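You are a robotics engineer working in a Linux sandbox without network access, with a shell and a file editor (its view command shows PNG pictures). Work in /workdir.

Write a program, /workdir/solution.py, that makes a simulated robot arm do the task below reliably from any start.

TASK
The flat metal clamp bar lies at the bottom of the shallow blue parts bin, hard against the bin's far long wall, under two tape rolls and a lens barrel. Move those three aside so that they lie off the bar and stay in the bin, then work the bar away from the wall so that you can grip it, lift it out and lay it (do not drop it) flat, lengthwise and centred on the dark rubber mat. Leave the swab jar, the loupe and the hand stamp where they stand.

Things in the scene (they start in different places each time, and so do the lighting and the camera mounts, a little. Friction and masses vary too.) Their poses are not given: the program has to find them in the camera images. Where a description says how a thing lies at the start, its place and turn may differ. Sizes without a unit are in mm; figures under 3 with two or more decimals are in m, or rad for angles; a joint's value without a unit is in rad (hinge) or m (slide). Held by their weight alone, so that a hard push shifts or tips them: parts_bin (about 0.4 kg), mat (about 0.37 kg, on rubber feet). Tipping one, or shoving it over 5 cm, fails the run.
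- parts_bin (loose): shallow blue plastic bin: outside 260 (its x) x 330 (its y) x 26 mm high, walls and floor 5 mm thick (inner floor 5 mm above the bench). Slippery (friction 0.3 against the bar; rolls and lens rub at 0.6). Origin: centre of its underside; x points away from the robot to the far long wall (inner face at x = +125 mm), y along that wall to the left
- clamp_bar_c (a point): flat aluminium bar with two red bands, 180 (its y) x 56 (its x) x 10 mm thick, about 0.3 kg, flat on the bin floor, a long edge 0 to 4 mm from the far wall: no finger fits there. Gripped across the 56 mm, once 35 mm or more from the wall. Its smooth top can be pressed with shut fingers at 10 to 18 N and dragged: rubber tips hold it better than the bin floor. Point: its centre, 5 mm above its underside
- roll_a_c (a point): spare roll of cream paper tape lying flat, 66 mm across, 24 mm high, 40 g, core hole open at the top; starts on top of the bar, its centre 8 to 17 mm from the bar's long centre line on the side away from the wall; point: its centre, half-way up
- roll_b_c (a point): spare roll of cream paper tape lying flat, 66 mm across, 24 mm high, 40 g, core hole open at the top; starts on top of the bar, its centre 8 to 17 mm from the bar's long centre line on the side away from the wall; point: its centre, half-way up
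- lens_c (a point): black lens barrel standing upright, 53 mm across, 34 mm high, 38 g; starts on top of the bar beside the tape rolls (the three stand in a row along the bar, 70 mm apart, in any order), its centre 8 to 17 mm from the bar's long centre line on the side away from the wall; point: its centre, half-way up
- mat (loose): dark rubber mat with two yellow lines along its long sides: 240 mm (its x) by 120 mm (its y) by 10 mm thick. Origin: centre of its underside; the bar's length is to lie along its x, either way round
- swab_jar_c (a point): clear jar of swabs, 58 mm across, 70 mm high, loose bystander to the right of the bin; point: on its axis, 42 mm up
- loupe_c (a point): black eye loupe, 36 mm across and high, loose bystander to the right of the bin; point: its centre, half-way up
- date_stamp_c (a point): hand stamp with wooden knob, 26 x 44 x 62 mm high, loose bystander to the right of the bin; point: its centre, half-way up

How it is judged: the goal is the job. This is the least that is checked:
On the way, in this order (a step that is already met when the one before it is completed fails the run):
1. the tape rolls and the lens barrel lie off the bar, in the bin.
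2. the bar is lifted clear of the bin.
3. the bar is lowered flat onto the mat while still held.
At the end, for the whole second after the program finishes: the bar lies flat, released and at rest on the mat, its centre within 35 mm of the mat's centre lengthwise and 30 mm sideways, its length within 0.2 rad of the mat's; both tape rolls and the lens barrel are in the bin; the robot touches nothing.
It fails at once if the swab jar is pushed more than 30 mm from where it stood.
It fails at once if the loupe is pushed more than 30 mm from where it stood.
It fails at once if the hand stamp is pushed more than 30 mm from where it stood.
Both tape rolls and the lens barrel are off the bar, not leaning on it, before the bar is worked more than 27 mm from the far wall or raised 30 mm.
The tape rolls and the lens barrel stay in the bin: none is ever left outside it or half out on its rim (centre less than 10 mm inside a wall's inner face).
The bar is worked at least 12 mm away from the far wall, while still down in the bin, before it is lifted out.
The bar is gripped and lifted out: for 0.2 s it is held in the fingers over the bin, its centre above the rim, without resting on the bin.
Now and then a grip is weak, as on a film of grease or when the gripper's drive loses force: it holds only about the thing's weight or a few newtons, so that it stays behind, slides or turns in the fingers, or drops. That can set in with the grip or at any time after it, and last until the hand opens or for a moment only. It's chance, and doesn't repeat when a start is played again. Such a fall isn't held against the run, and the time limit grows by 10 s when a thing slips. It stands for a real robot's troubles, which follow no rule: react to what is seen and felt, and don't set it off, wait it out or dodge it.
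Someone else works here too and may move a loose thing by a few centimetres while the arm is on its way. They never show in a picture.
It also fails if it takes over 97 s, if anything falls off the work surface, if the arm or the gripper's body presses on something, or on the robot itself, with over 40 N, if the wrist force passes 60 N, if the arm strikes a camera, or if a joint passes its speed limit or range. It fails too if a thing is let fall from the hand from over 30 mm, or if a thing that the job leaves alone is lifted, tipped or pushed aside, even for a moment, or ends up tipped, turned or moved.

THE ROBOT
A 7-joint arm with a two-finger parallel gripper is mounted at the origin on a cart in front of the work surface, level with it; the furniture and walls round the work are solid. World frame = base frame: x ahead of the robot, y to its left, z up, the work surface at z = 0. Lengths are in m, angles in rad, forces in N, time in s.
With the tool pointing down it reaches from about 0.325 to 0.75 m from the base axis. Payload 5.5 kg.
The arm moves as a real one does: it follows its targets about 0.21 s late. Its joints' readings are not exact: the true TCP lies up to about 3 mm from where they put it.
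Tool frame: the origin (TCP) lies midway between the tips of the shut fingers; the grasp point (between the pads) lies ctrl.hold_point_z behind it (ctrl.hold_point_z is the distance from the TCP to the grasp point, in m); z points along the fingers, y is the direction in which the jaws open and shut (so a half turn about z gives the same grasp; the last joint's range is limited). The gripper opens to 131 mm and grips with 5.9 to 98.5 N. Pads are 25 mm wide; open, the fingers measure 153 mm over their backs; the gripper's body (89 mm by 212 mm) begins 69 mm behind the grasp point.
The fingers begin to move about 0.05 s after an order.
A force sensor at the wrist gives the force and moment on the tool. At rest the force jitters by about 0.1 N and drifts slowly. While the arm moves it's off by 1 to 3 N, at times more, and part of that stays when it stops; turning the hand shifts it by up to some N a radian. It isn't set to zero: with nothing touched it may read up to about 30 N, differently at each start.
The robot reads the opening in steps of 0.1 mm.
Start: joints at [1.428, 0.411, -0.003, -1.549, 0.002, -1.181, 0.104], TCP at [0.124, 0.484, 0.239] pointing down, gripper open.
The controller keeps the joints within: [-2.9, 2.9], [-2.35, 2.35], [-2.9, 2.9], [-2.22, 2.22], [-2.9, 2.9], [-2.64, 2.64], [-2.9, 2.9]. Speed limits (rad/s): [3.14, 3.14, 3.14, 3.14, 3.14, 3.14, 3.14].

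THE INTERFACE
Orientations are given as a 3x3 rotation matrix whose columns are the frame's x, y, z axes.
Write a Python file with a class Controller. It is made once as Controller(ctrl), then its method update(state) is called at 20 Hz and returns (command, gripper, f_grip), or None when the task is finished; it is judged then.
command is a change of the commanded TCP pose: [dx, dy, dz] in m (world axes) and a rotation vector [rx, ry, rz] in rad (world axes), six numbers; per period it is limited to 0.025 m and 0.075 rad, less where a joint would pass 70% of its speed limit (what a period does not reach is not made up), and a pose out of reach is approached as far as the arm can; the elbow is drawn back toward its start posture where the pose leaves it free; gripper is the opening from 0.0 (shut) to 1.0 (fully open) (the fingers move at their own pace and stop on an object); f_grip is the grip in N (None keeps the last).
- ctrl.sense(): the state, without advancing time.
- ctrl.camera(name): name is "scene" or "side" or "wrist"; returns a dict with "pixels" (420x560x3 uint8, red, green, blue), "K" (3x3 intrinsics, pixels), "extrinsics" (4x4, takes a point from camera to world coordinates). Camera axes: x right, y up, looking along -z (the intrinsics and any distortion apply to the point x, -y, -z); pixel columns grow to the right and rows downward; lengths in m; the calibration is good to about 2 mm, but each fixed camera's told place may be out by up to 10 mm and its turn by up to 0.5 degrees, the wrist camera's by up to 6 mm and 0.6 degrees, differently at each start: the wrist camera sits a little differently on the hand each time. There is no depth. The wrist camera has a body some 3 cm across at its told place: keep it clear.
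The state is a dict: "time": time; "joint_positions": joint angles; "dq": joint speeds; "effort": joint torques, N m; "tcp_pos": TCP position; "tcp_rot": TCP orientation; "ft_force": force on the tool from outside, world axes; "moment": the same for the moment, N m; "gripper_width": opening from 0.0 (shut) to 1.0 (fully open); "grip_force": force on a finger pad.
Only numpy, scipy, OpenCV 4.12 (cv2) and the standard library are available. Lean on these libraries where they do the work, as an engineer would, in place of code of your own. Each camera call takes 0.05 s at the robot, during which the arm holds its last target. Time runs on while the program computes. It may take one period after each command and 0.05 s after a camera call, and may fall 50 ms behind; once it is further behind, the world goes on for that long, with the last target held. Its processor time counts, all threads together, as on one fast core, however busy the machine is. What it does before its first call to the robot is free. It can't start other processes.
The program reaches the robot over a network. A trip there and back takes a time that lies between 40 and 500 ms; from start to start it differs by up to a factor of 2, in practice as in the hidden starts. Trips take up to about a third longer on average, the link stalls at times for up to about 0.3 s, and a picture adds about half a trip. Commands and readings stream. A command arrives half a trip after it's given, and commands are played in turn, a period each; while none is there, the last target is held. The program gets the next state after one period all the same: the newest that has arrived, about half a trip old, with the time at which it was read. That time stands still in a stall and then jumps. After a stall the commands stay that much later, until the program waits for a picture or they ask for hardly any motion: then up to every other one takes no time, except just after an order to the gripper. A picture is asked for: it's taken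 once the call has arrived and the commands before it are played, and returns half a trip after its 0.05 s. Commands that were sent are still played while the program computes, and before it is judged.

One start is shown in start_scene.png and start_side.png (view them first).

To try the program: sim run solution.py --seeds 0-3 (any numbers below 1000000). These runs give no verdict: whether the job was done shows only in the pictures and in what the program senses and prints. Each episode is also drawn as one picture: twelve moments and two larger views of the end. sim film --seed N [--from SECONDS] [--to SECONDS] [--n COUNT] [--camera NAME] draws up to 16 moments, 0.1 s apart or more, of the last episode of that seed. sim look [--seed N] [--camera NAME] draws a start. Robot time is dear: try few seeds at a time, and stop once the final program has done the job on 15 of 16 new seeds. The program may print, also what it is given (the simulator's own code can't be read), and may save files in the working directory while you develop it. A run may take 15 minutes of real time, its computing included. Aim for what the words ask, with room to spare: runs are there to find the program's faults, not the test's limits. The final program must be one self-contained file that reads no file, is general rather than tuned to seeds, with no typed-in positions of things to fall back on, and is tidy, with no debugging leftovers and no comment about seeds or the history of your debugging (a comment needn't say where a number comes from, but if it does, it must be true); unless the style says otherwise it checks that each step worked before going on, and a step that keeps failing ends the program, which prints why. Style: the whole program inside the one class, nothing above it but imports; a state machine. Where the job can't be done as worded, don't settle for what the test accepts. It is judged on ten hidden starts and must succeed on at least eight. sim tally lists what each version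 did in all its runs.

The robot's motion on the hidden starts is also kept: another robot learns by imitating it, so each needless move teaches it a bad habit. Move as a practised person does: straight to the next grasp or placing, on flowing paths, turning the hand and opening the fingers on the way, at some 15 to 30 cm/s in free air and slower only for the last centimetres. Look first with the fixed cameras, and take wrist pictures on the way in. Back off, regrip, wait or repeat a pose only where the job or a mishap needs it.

View /workdir/start_scene.png

View /workdir/start_side.png

```bash
cd /workdir; ls -la; sim --help; sim run --help; sim look --help; sim film --help; nproc; python3 -c "import cv2,scipy,numpy;print(cv2.__version__,scipy.__version__,numpy.__version__)"
```

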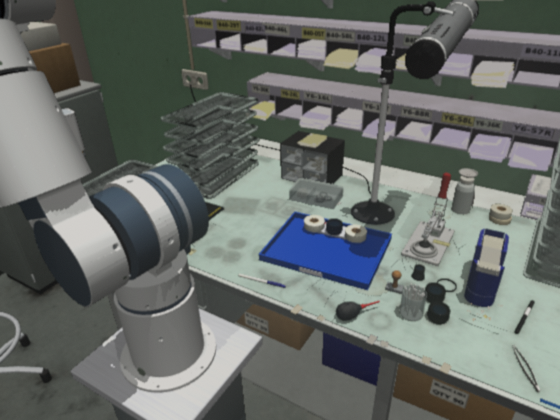

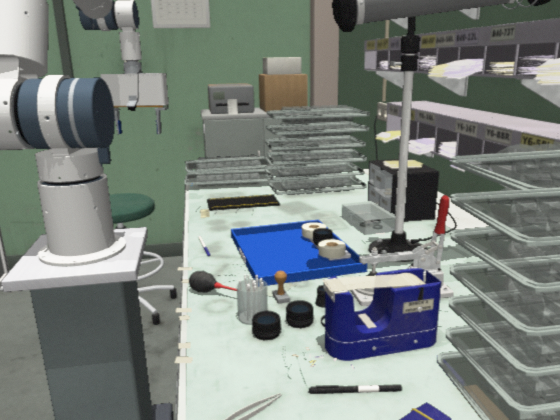

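```text
total 684
drwxr-xr-x  3 agent agent   4096 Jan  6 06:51 .
drwxr-xr-x 23 root  root    4096 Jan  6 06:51 ..
drwxr-xr-x  2 agent agent   4096 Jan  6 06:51 pics
-rw-r--r--  1 agent agent 315614 Jan  1  1970 start_scene.png
-rw-r--r--  1 agent agent 365044 Jan  1  1970 start_side.png
usage: sim [-h] {run,look,film,tally} ...

positional arguments:
  {run,look,film,tally}

options:
  -h, --help            show this help message and exit
usage: sim run [-h] [--seeds SEEDS] [--film] program

positional arguments:
  program

options:
  -h, --help     show this help message and exit
  --seeds SEEDS
  --film
usage: sim look [-h] [--seed SEED] [--camera CAMERA]

options:
  -h, --help       show this help message and exit
  --seed SEED
  --camera CAMERA
usage: sim film [-h] [--seed SEED] [--from START] [--to STOP] [--n N]
                [--camera CAMERA]

options:
  -h, --help       show this help message and exit
  --seed SEED
  --from START
  --to STOP
  --n N
  --camera CAMERA
4
4.12.0 1.16.1 2.3.5
```

```bash
cd /workdir; mkdir -p d; cat > probe.py <<'E'
import numpy as np, cv2, pickle, time, os
class Controller:
    def __init__(s, ctrl):
        s.c=ctrl
        print([a for a in dir(ctrl) if not a.startswith('_')], ctrl.hold_point_z)
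        st=ctrl.sense(); print(st)
        out={'st':st}
        for n in ['scene','side','wrist']:
            c=ctrl.camera(n); out[n]=c
            print(n,{k:v for k,v in c.items() if k!='pixels'}, ctrl.sense()['time'])
        k=len([f for f in os.listdir('d') if f.startswith('s')])
        pickle.dump(out,open(f'd/s{k}.pkl','wb'))
    def update(s,st):
        return None
E
sim run probe.py --seeds 0; ls d pics
```

```text
seed 0: ran (1.94 s)
  peaks (forces smoothed over 0.04 s; joint_speed as a share of its limit): {'wrist_N': 0.65, 'joint_speed': 0.0}
  printed:
    ['IKError', 'camera', 'hold_point_z', 'sense'] 0.0115
    {'time': 0.0, 'joint_positions': array([ 1.42765658,  0.41830134, -0.00203291, -1.55597487,  0.00279391,
           -1.18107889,  0.10390099]), 'dq': array([-0.00453123,  0.00013273, -0.00359702, -0.00043212,  0.0006109 ,
            0.00354432,  0.00046685]), 'effort': array([-4.41623197e-02, -5.73515122e+01, -4.88871306e+00,  2.18419240e+01,
           -1.88782777e+00, -5.03464292e-02,  4.40443035e-02]), 'tcp_pos': array([0.12229713, 0.48034804, 0.23270996]), 'tcp_rot': array([[ 2.47361943e-01,  9.68915976e-01, -3.72840486e-03],
           [ 9.68823894e-01, -2.47389850e-01, -1.33613240e-02],
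           [-1.38683698e-02, -3.07084639e-04, -9.99903782e-01]]), 'ft_force': array([  4.98187829,   9.477762  , -15.86903709]), 'moment': array([ 0.25148241, -0.30523469, -0.1047783 ]), 'grip_force': 0.0, 'gripper_width': 0.9998245614035088}
    scene {'K': array([[446.3620096 ,   0.        , 282.35548538],
           [  0.        , 446.3620096 , 220.83589793],
           [  0.        ,   0.        ,   1.        ]]), 'extrinsics': array([[ 0.49704507,  0.48267851, -0.72108783, -0.46080616],
           [-0.86716768,  0.24653581, -0.43271273, -0.61213165],
           [-0.03108716,  0.84038179,  0.54110261,  0.77813135],
           [ 0.        ,  0.        ,  0.        ,  1.        ]])} 0.1583
    side {'K': array([[483.86518361,   0.        , 281.11629535],
           [  0.        , 483.86518361, 213.68939694],
           [  0.        ,   0.        ,   1.        ]]), 'extrinsics': array([[ 0.98206372,  0.07992196, -0.17077272,  0.28506788],
           [-0.18688307,  0.29245243, -0.9378413 , -1.255033  ],
           [-0.02501122,  0.95293445,  0.30214298,  0.45486361],
           [ 0.        ,  0.        ,  0.        ,  1.        ]])} 0.3833
    wrist {'K': array([[342.21129065,   0.        , 277.61812505],
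           [  0.        , 342.21129065, 203.13658239],
           [  0.        ,   0.        ,   1.        ]]), 'extrinsics': array([[ 9.68927241e-01,  2.37689562e-01,  6.84373748e-02,
             1.64485434e-01],
           [-2.47345657e-01,  9.31499749e-01,  2.66698975e-01,
             5.54809631e-01],
           [-3.57834981e-04, -2.75339589e-01,  9.61346963e-01,
             4.14176217e-01],
           [ 0.00000000e+00,  0.00000000e+00,  0.00000000e+00,
             1.00000000e+00]])} 0.5917
1 run
d:
s0.pkl

pics:
```

```bash
cd /workdir; sim run probe.py --seeds 1-7 | grep -E "seed|^ *(scene|side|wrist)|\]\)\}" ; ls d pics; cat > v.py <<'E'
import pickle,cv2,numpy as np,glob
D=[pickle.load(open(f,'rb')) for f in sorted(glob.glob('d/s?.pkl'))]
for n in ['scene','side','wrist']:
    im=[d[n]['pixels'][:,:,::-1] for d in D]
    while len(im)<9: im.append(im[0]*0)
    cv2.imwrite(f'm_{n}.png',np.vstack([np.hstack(im[i:i+3]) for i in (0,3,6)]))
E
python3 v.py
```

```text
seed 1: ran (1.91 s)
    scene {'K': array([[446.3620096 ,   0.        , 282.35548538],
           [ 0.        ,  0.        ,  0.        ,  1.        ]])} 0.15
    side {'K': array([[483.86518361,   0.        , 281.11629535],
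           [ 0.        ,  0.        ,  0.        ,  1.        ]])} 0.35
    wrist {'K': array([[342.21129065,   0.        , 277.61812505],
             1.00000000e+00]])} 0.5583
seed 2: ran (1.74 s)
    scene {'K': array([[446.3620096 ,   0.        , 282.35548538],
             1.00000000e+00]])} 0.1167
    side {'K': array([[483.86518361,   0.        , 281.11629535],
           [ 0.        ,  0.        ,  0.        ,  1.        ]])} 0.2583
    wrist {'K': array([[342.21129065,   0.        , 277.61812505],
             1.00000000e+00]])} 0.4083
seed 3: ran (1.86 s)
    scene {'K': array([[446.3620096 ,   0.        , 282.35548538],
           [ 0.        ,  0.        ,  0.        ,  1.        ]])} 0.1417
    side {'K': array([[483.86518361,   0.        , 281.11629535],
           [ 0.        ,  0.        ,  0.        ,  1.        ]])} 0.3333
    wrist {'K': array([[342.21129065,   0.        , 277.61812505],
             1.00000000e+00]])} 0.5167
seed 4: ran (1.88 s)
    scene {'K': array([[446.3620096 ,   0.        , 282.35548538],
           [ 0.        ,  0.        ,  0.        ,  1.        ]])} 0.1417
    side {'K': array([[483.86518361,   0.        , 281.11629535],
           [ 0.        ,  0.        ,  0.        ,  1.        ]])} 0.3333
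    wrist {'K': array([[342.21129065,   0.        , 277.61812505],
             1.00000000e+00]])} 0.525
seed 5: ran (1.73 s)
    scene {'K': array([[446.3620096 ,   0.        , 282.35548538],
           [ 0.        ,  0.        ,  0.        ,  1.        ]])} 0.125
    side {'K': array([[483.86518361,   0.        , 281.11629535],
           [ 0.        ,  0.        ,  0.        ,  1.        ]])} 0.25
    wrist {'K': array([[342.21129065,   0.        , 277.61812505],
             1.00000000e+00]])} 0.4
seed 6: ran (1.74 s)
    scene {'K': array([[446.3620096 ,   0.        , 282.35548538],
           [ 0.        ,  0.        ,  0.        ,  1.        ]])} 0.1167
    side {'K': array([[483.86518361,   0.        , 281.11629535],
           [ 0.        ,  0.        ,  0.        ,  1.        ]])} 0.2667
    wrist {'K': array([[342.21129065,   0.        , 277.61812505],
             1.00000000e+00]])} 0.4167
seed 7: ran (1.78 s)
    scene {'K': array([[446.3620096 ,   0.        , 282.35548538],
           [ 0.        ,  0.        ,  0.        ,  1.        ]])} 0.1333
    side {'K': array([[483.86518361,   0.        , 281.11629535],
           [ 0.        ,  0.        ,  0.        ,  1.        ]])} 0.2833
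    wrist {'K': array([[342.21129065,   0.        , 277.61812505],
             1.00000000e+00]])} 0.4417
d:
s0.pkl
s1.pkl
s2.pkl
s3.pkl
s4.pkl
s5.pkl
s6.pkl
s7.pkl

pics:
```

View /workdir/m_scene.png

View /workdir/m_side.png

View /workdir/m_wrist.png

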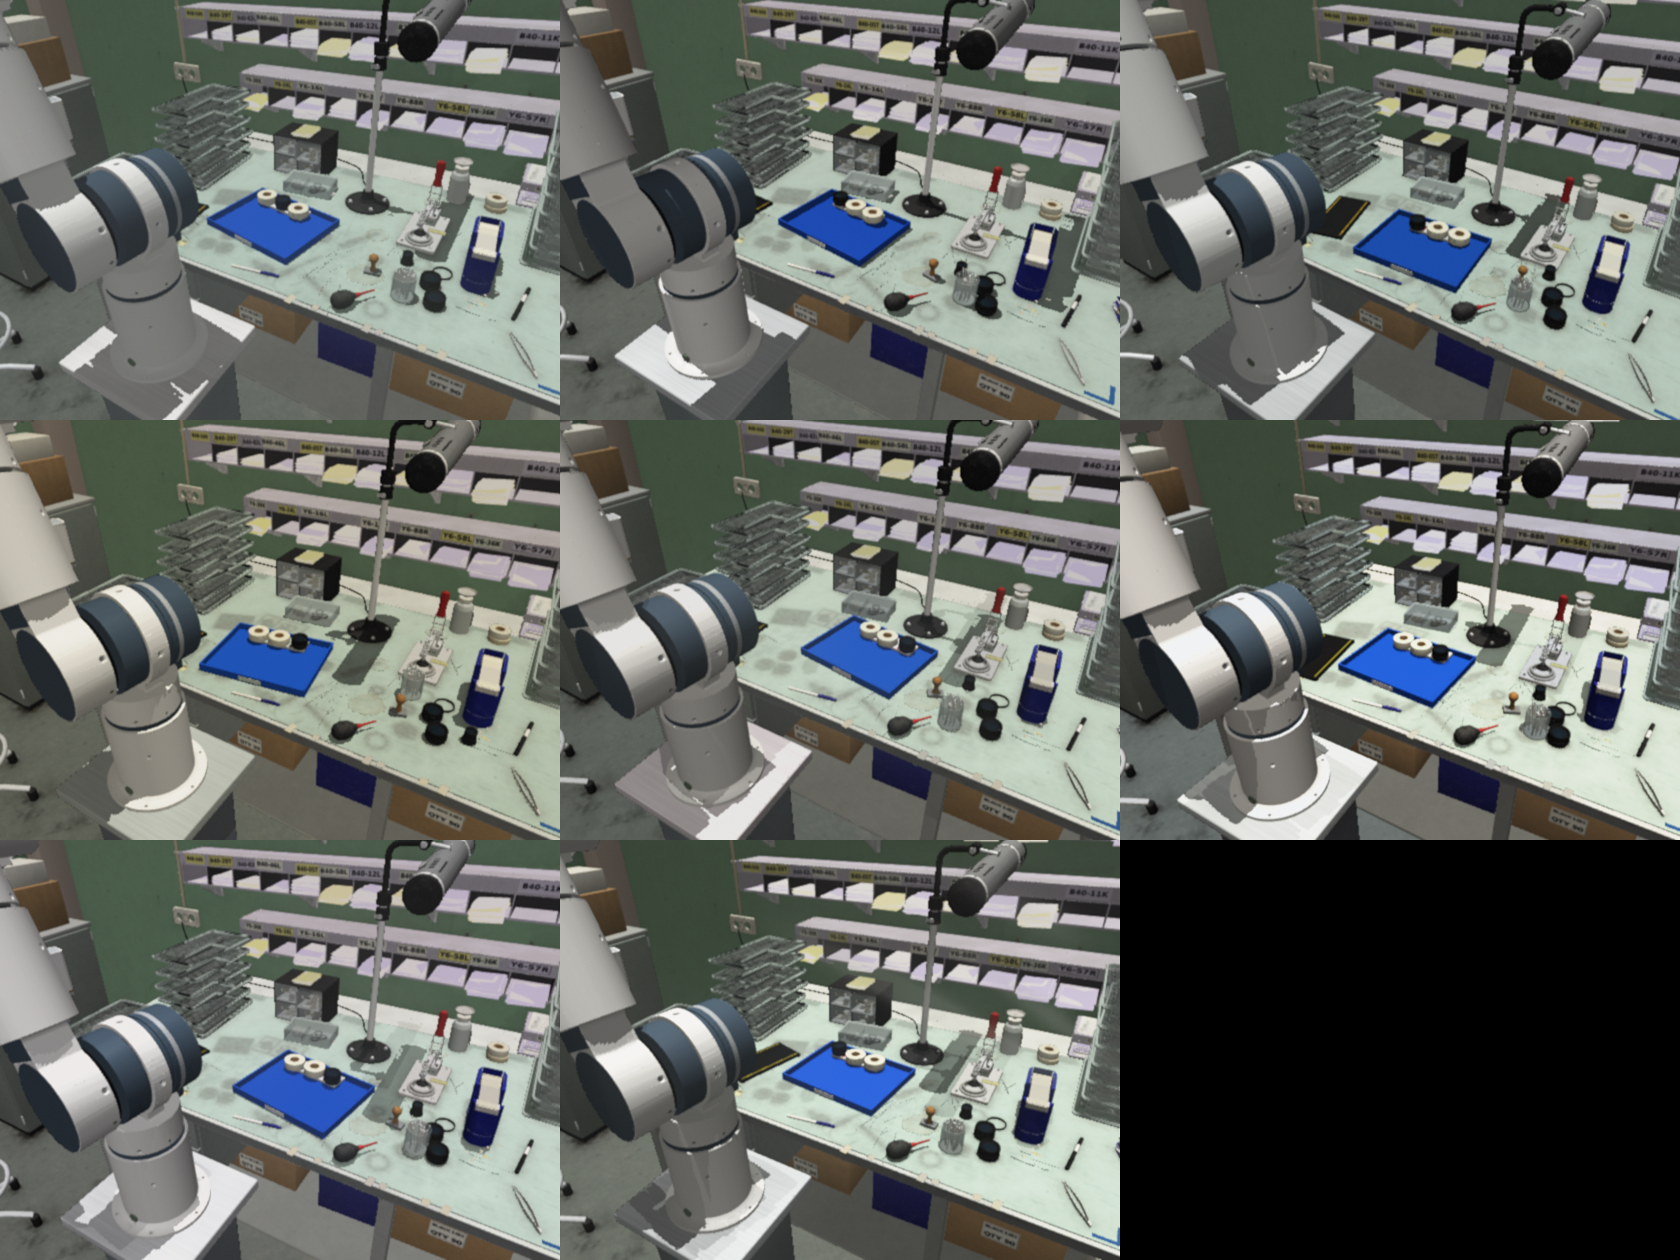

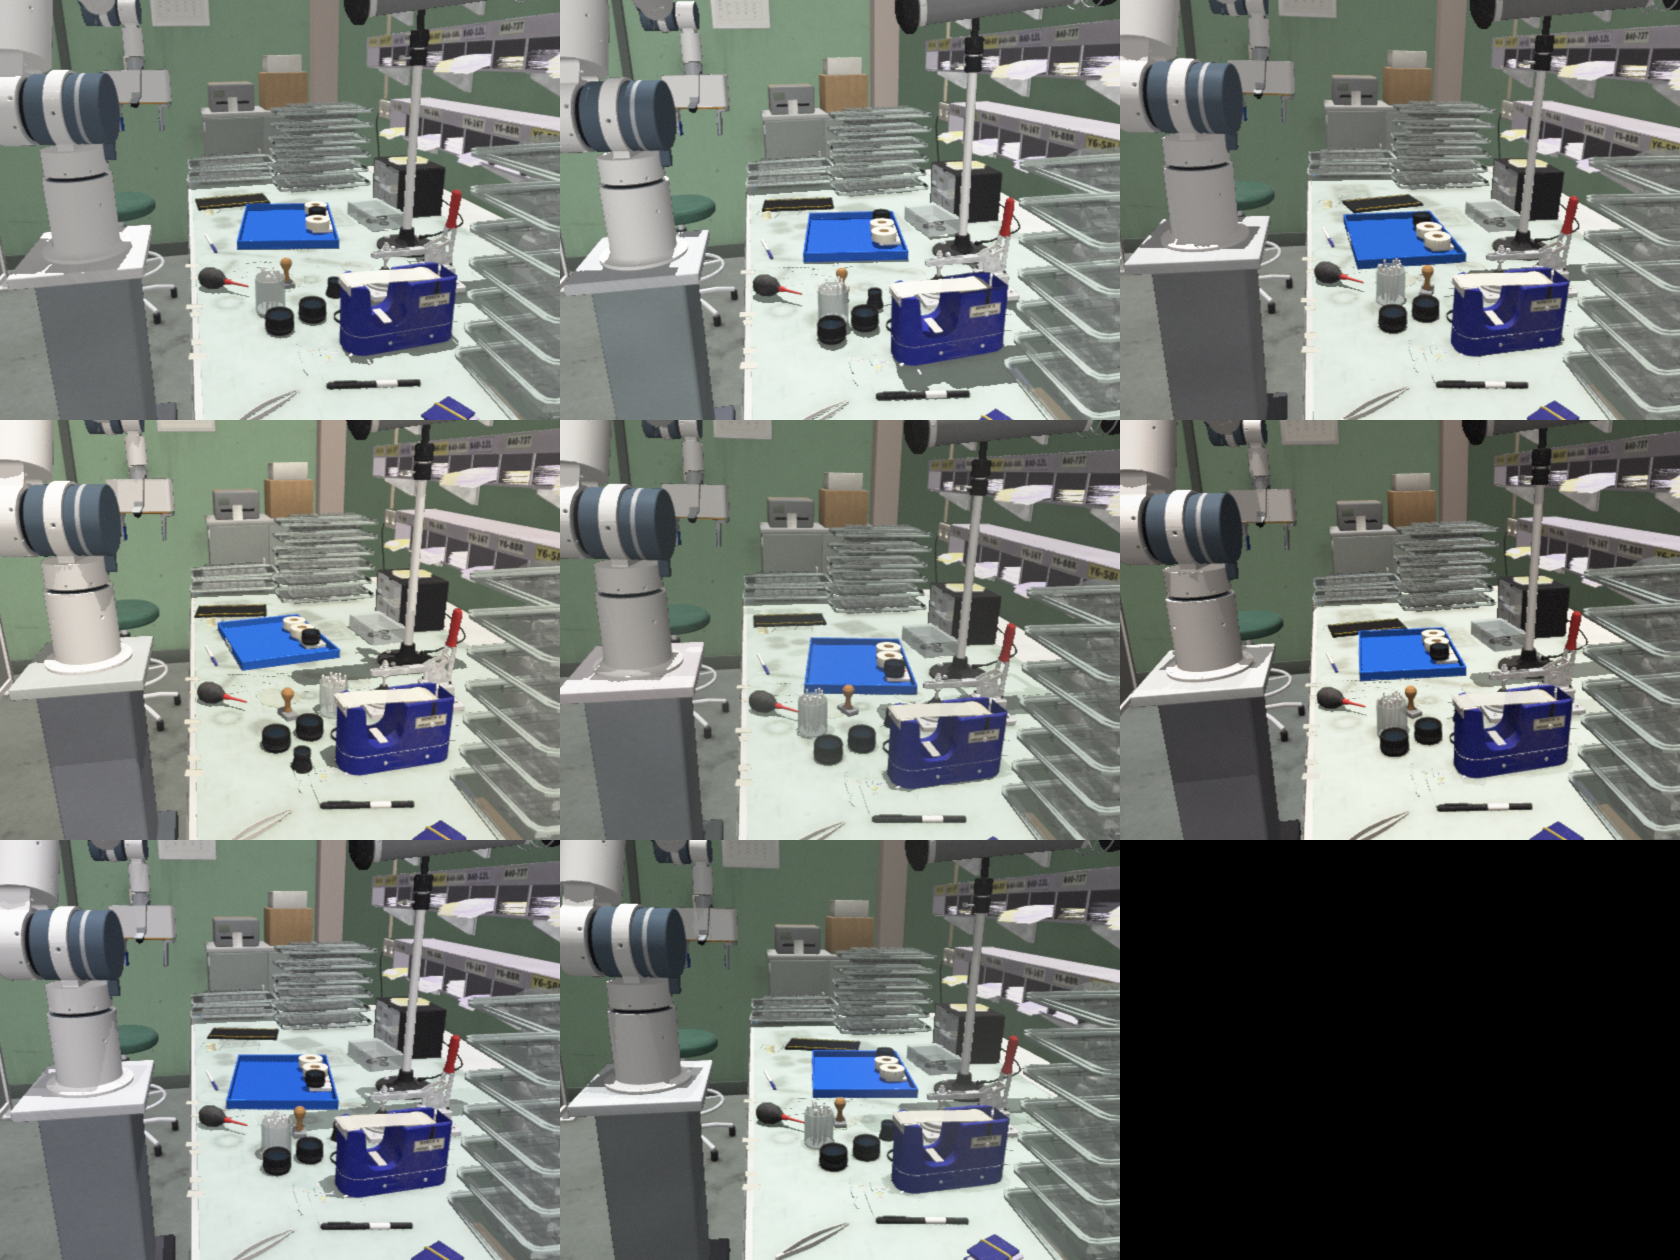

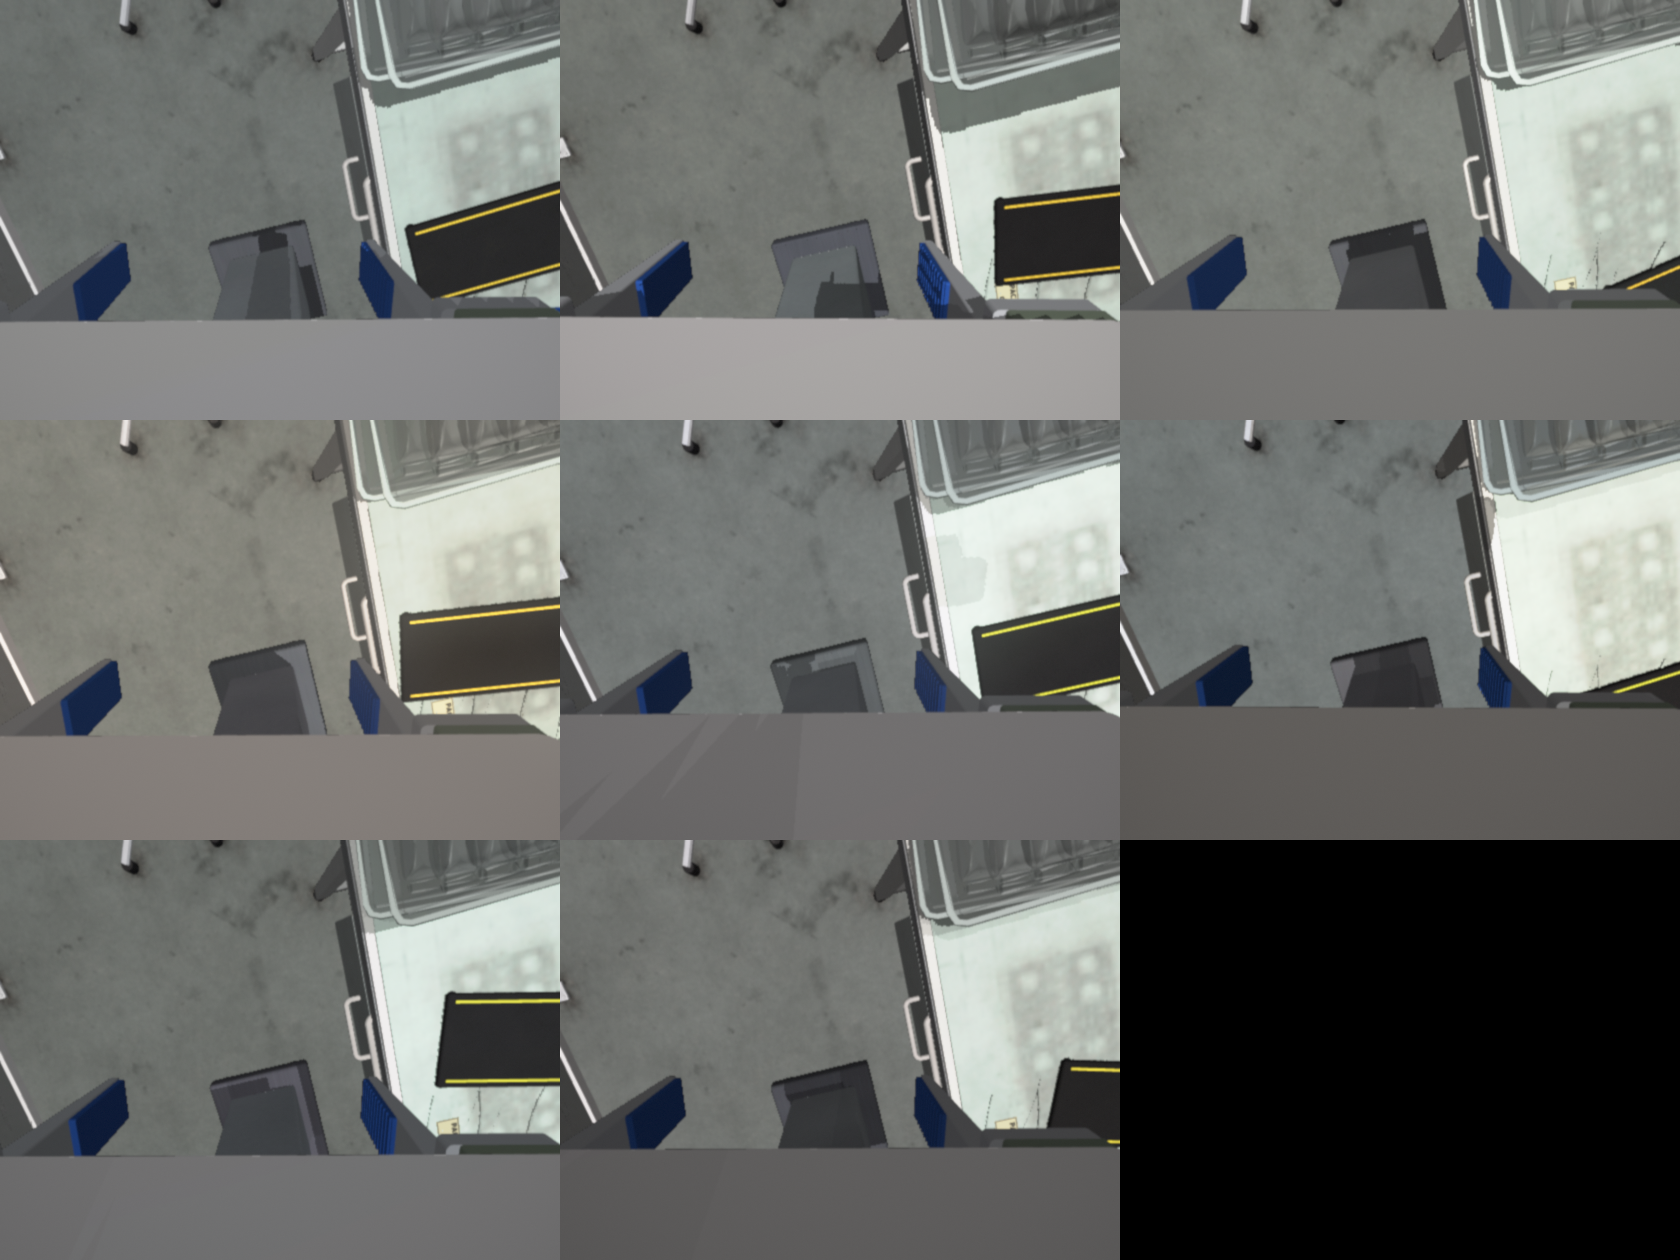

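```bash
cd /workdir; cat > v2.py <<'E'
import pickle,cv2,numpy as np,glob
np.set_printoptions(precision=4,suppress=True)
D=[pickle.load(open(f,'rb')) for f in sorted(glob.glob('d/s?.pkl'))]
def proj(c,P):
    E=c['extrinsics'];q=(P-E[:3,3])@E[:3,:3]*[1,-1,-1];u=q@c['K'].T;return u[...,:2]/u[...,2:]
def rect(c,z):
    y,x=np.meshgrid(np.arange(.65,-.45,-.002),np.arange(.85,.2,-.002))
    u=proj(c,np.dstack([x,y,x*0+z])).astype('f4')
    im=cv2.remap(c['pixels'],u,None,1)[:,:,::-1].copy()
    for g in np.arange(-.4,.65,.1): cv2.line(im,(int((.65-g)/.002),0),(int((.65-g)/.002),8),(0,0,255))
    for g in np.arange(.2,.85,.1): cv2.line(im,(0,int((.85-g)/.002)),(8,int((.85-g)/.002)),(0,0,255))
    return im
for d in D:
    s=d['st'];E=d['wrist']['extrinsics']
    print(s['tcp_rot'].T@(E[:3,3]-s['tcp_pos']),(s['tcp_rot'].T@E[:3,:3]).ravel(),s['tcp_pos'], d['scene']['extrinsics'][:3,3])
cv2.imwrite('m.png',np.vstack([np.hstack([rect(d[n],.015) for n in('scene','side','wrist')]) for d in (D[0],D[2],D[3],D[7])]))
E
python3 v2.py
```

View /workdir/m.png

```text
[ 0.0801  0.0224 -0.1826] [ 0.      0.9651  0.262   1.     -0.0001  0.      0.0001  0.262  -0.9651] [0.1223 0.4803 0.2327] [-0.4608 -0.6121  0.7781]
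[ 0.0801  0.0224 -0.1825] [ 0.0001  0.9651  0.262   1.     -0.0001  0.      0.0001  0.262  -0.9651] [0.1223 0.4804 0.2327] [-0.4668 -0.6092  0.7828]
[ 0.0801  0.0224 -0.1827] [ 0.      0.9651  0.2619  1.     -0.      0.      0.      0.2619 -0.9651] [0.1223 0.4803 0.2327] [-0.4559 -0.5966  0.7873]
[ 0.0801  0.0224 -0.1826] [ 0.0001  0.9651  0.262   1.     -0.0001  0.      0.0001  0.262  -0.9651] [0.1223 0.4803 0.2327] [-0.4429 -0.5926  0.777 ]
[ 0.0801  0.0224 -0.1826] [ 0.0001  0.9651  0.262   1.     -0.0001  0.      0.0001  0.262  -0.9651] [0.1223 0.4804 0.2327] [-0.4498 -0.587   0.8022]
[ 0.0801  0.0224 -0.1825] [ 0.0001  0.9651  0.2621  1.     -0.0001  0.      0.0001  0.2621 -0.9651] [0.1223 0.4803 0.2327] [-0.452  -0.5819  0.7777]
[ 0.0801  0.0224 -0.1826] [ 0.      0.9651  0.262   1.     -0.0001  0.      0.0001  0.262  -0.9651] [0.1223 0.4803 0.2327] [-0.4421 -0.5809  0.8029]
[ 0.0801  0.0225 -0.1827] [-0.      0.9651  0.2618  1.      0.      0.      0.      0.2618 -0.9651] [0.1223 0.4803 0.2327] [-0.4758 -0.6022  0.7726]
```

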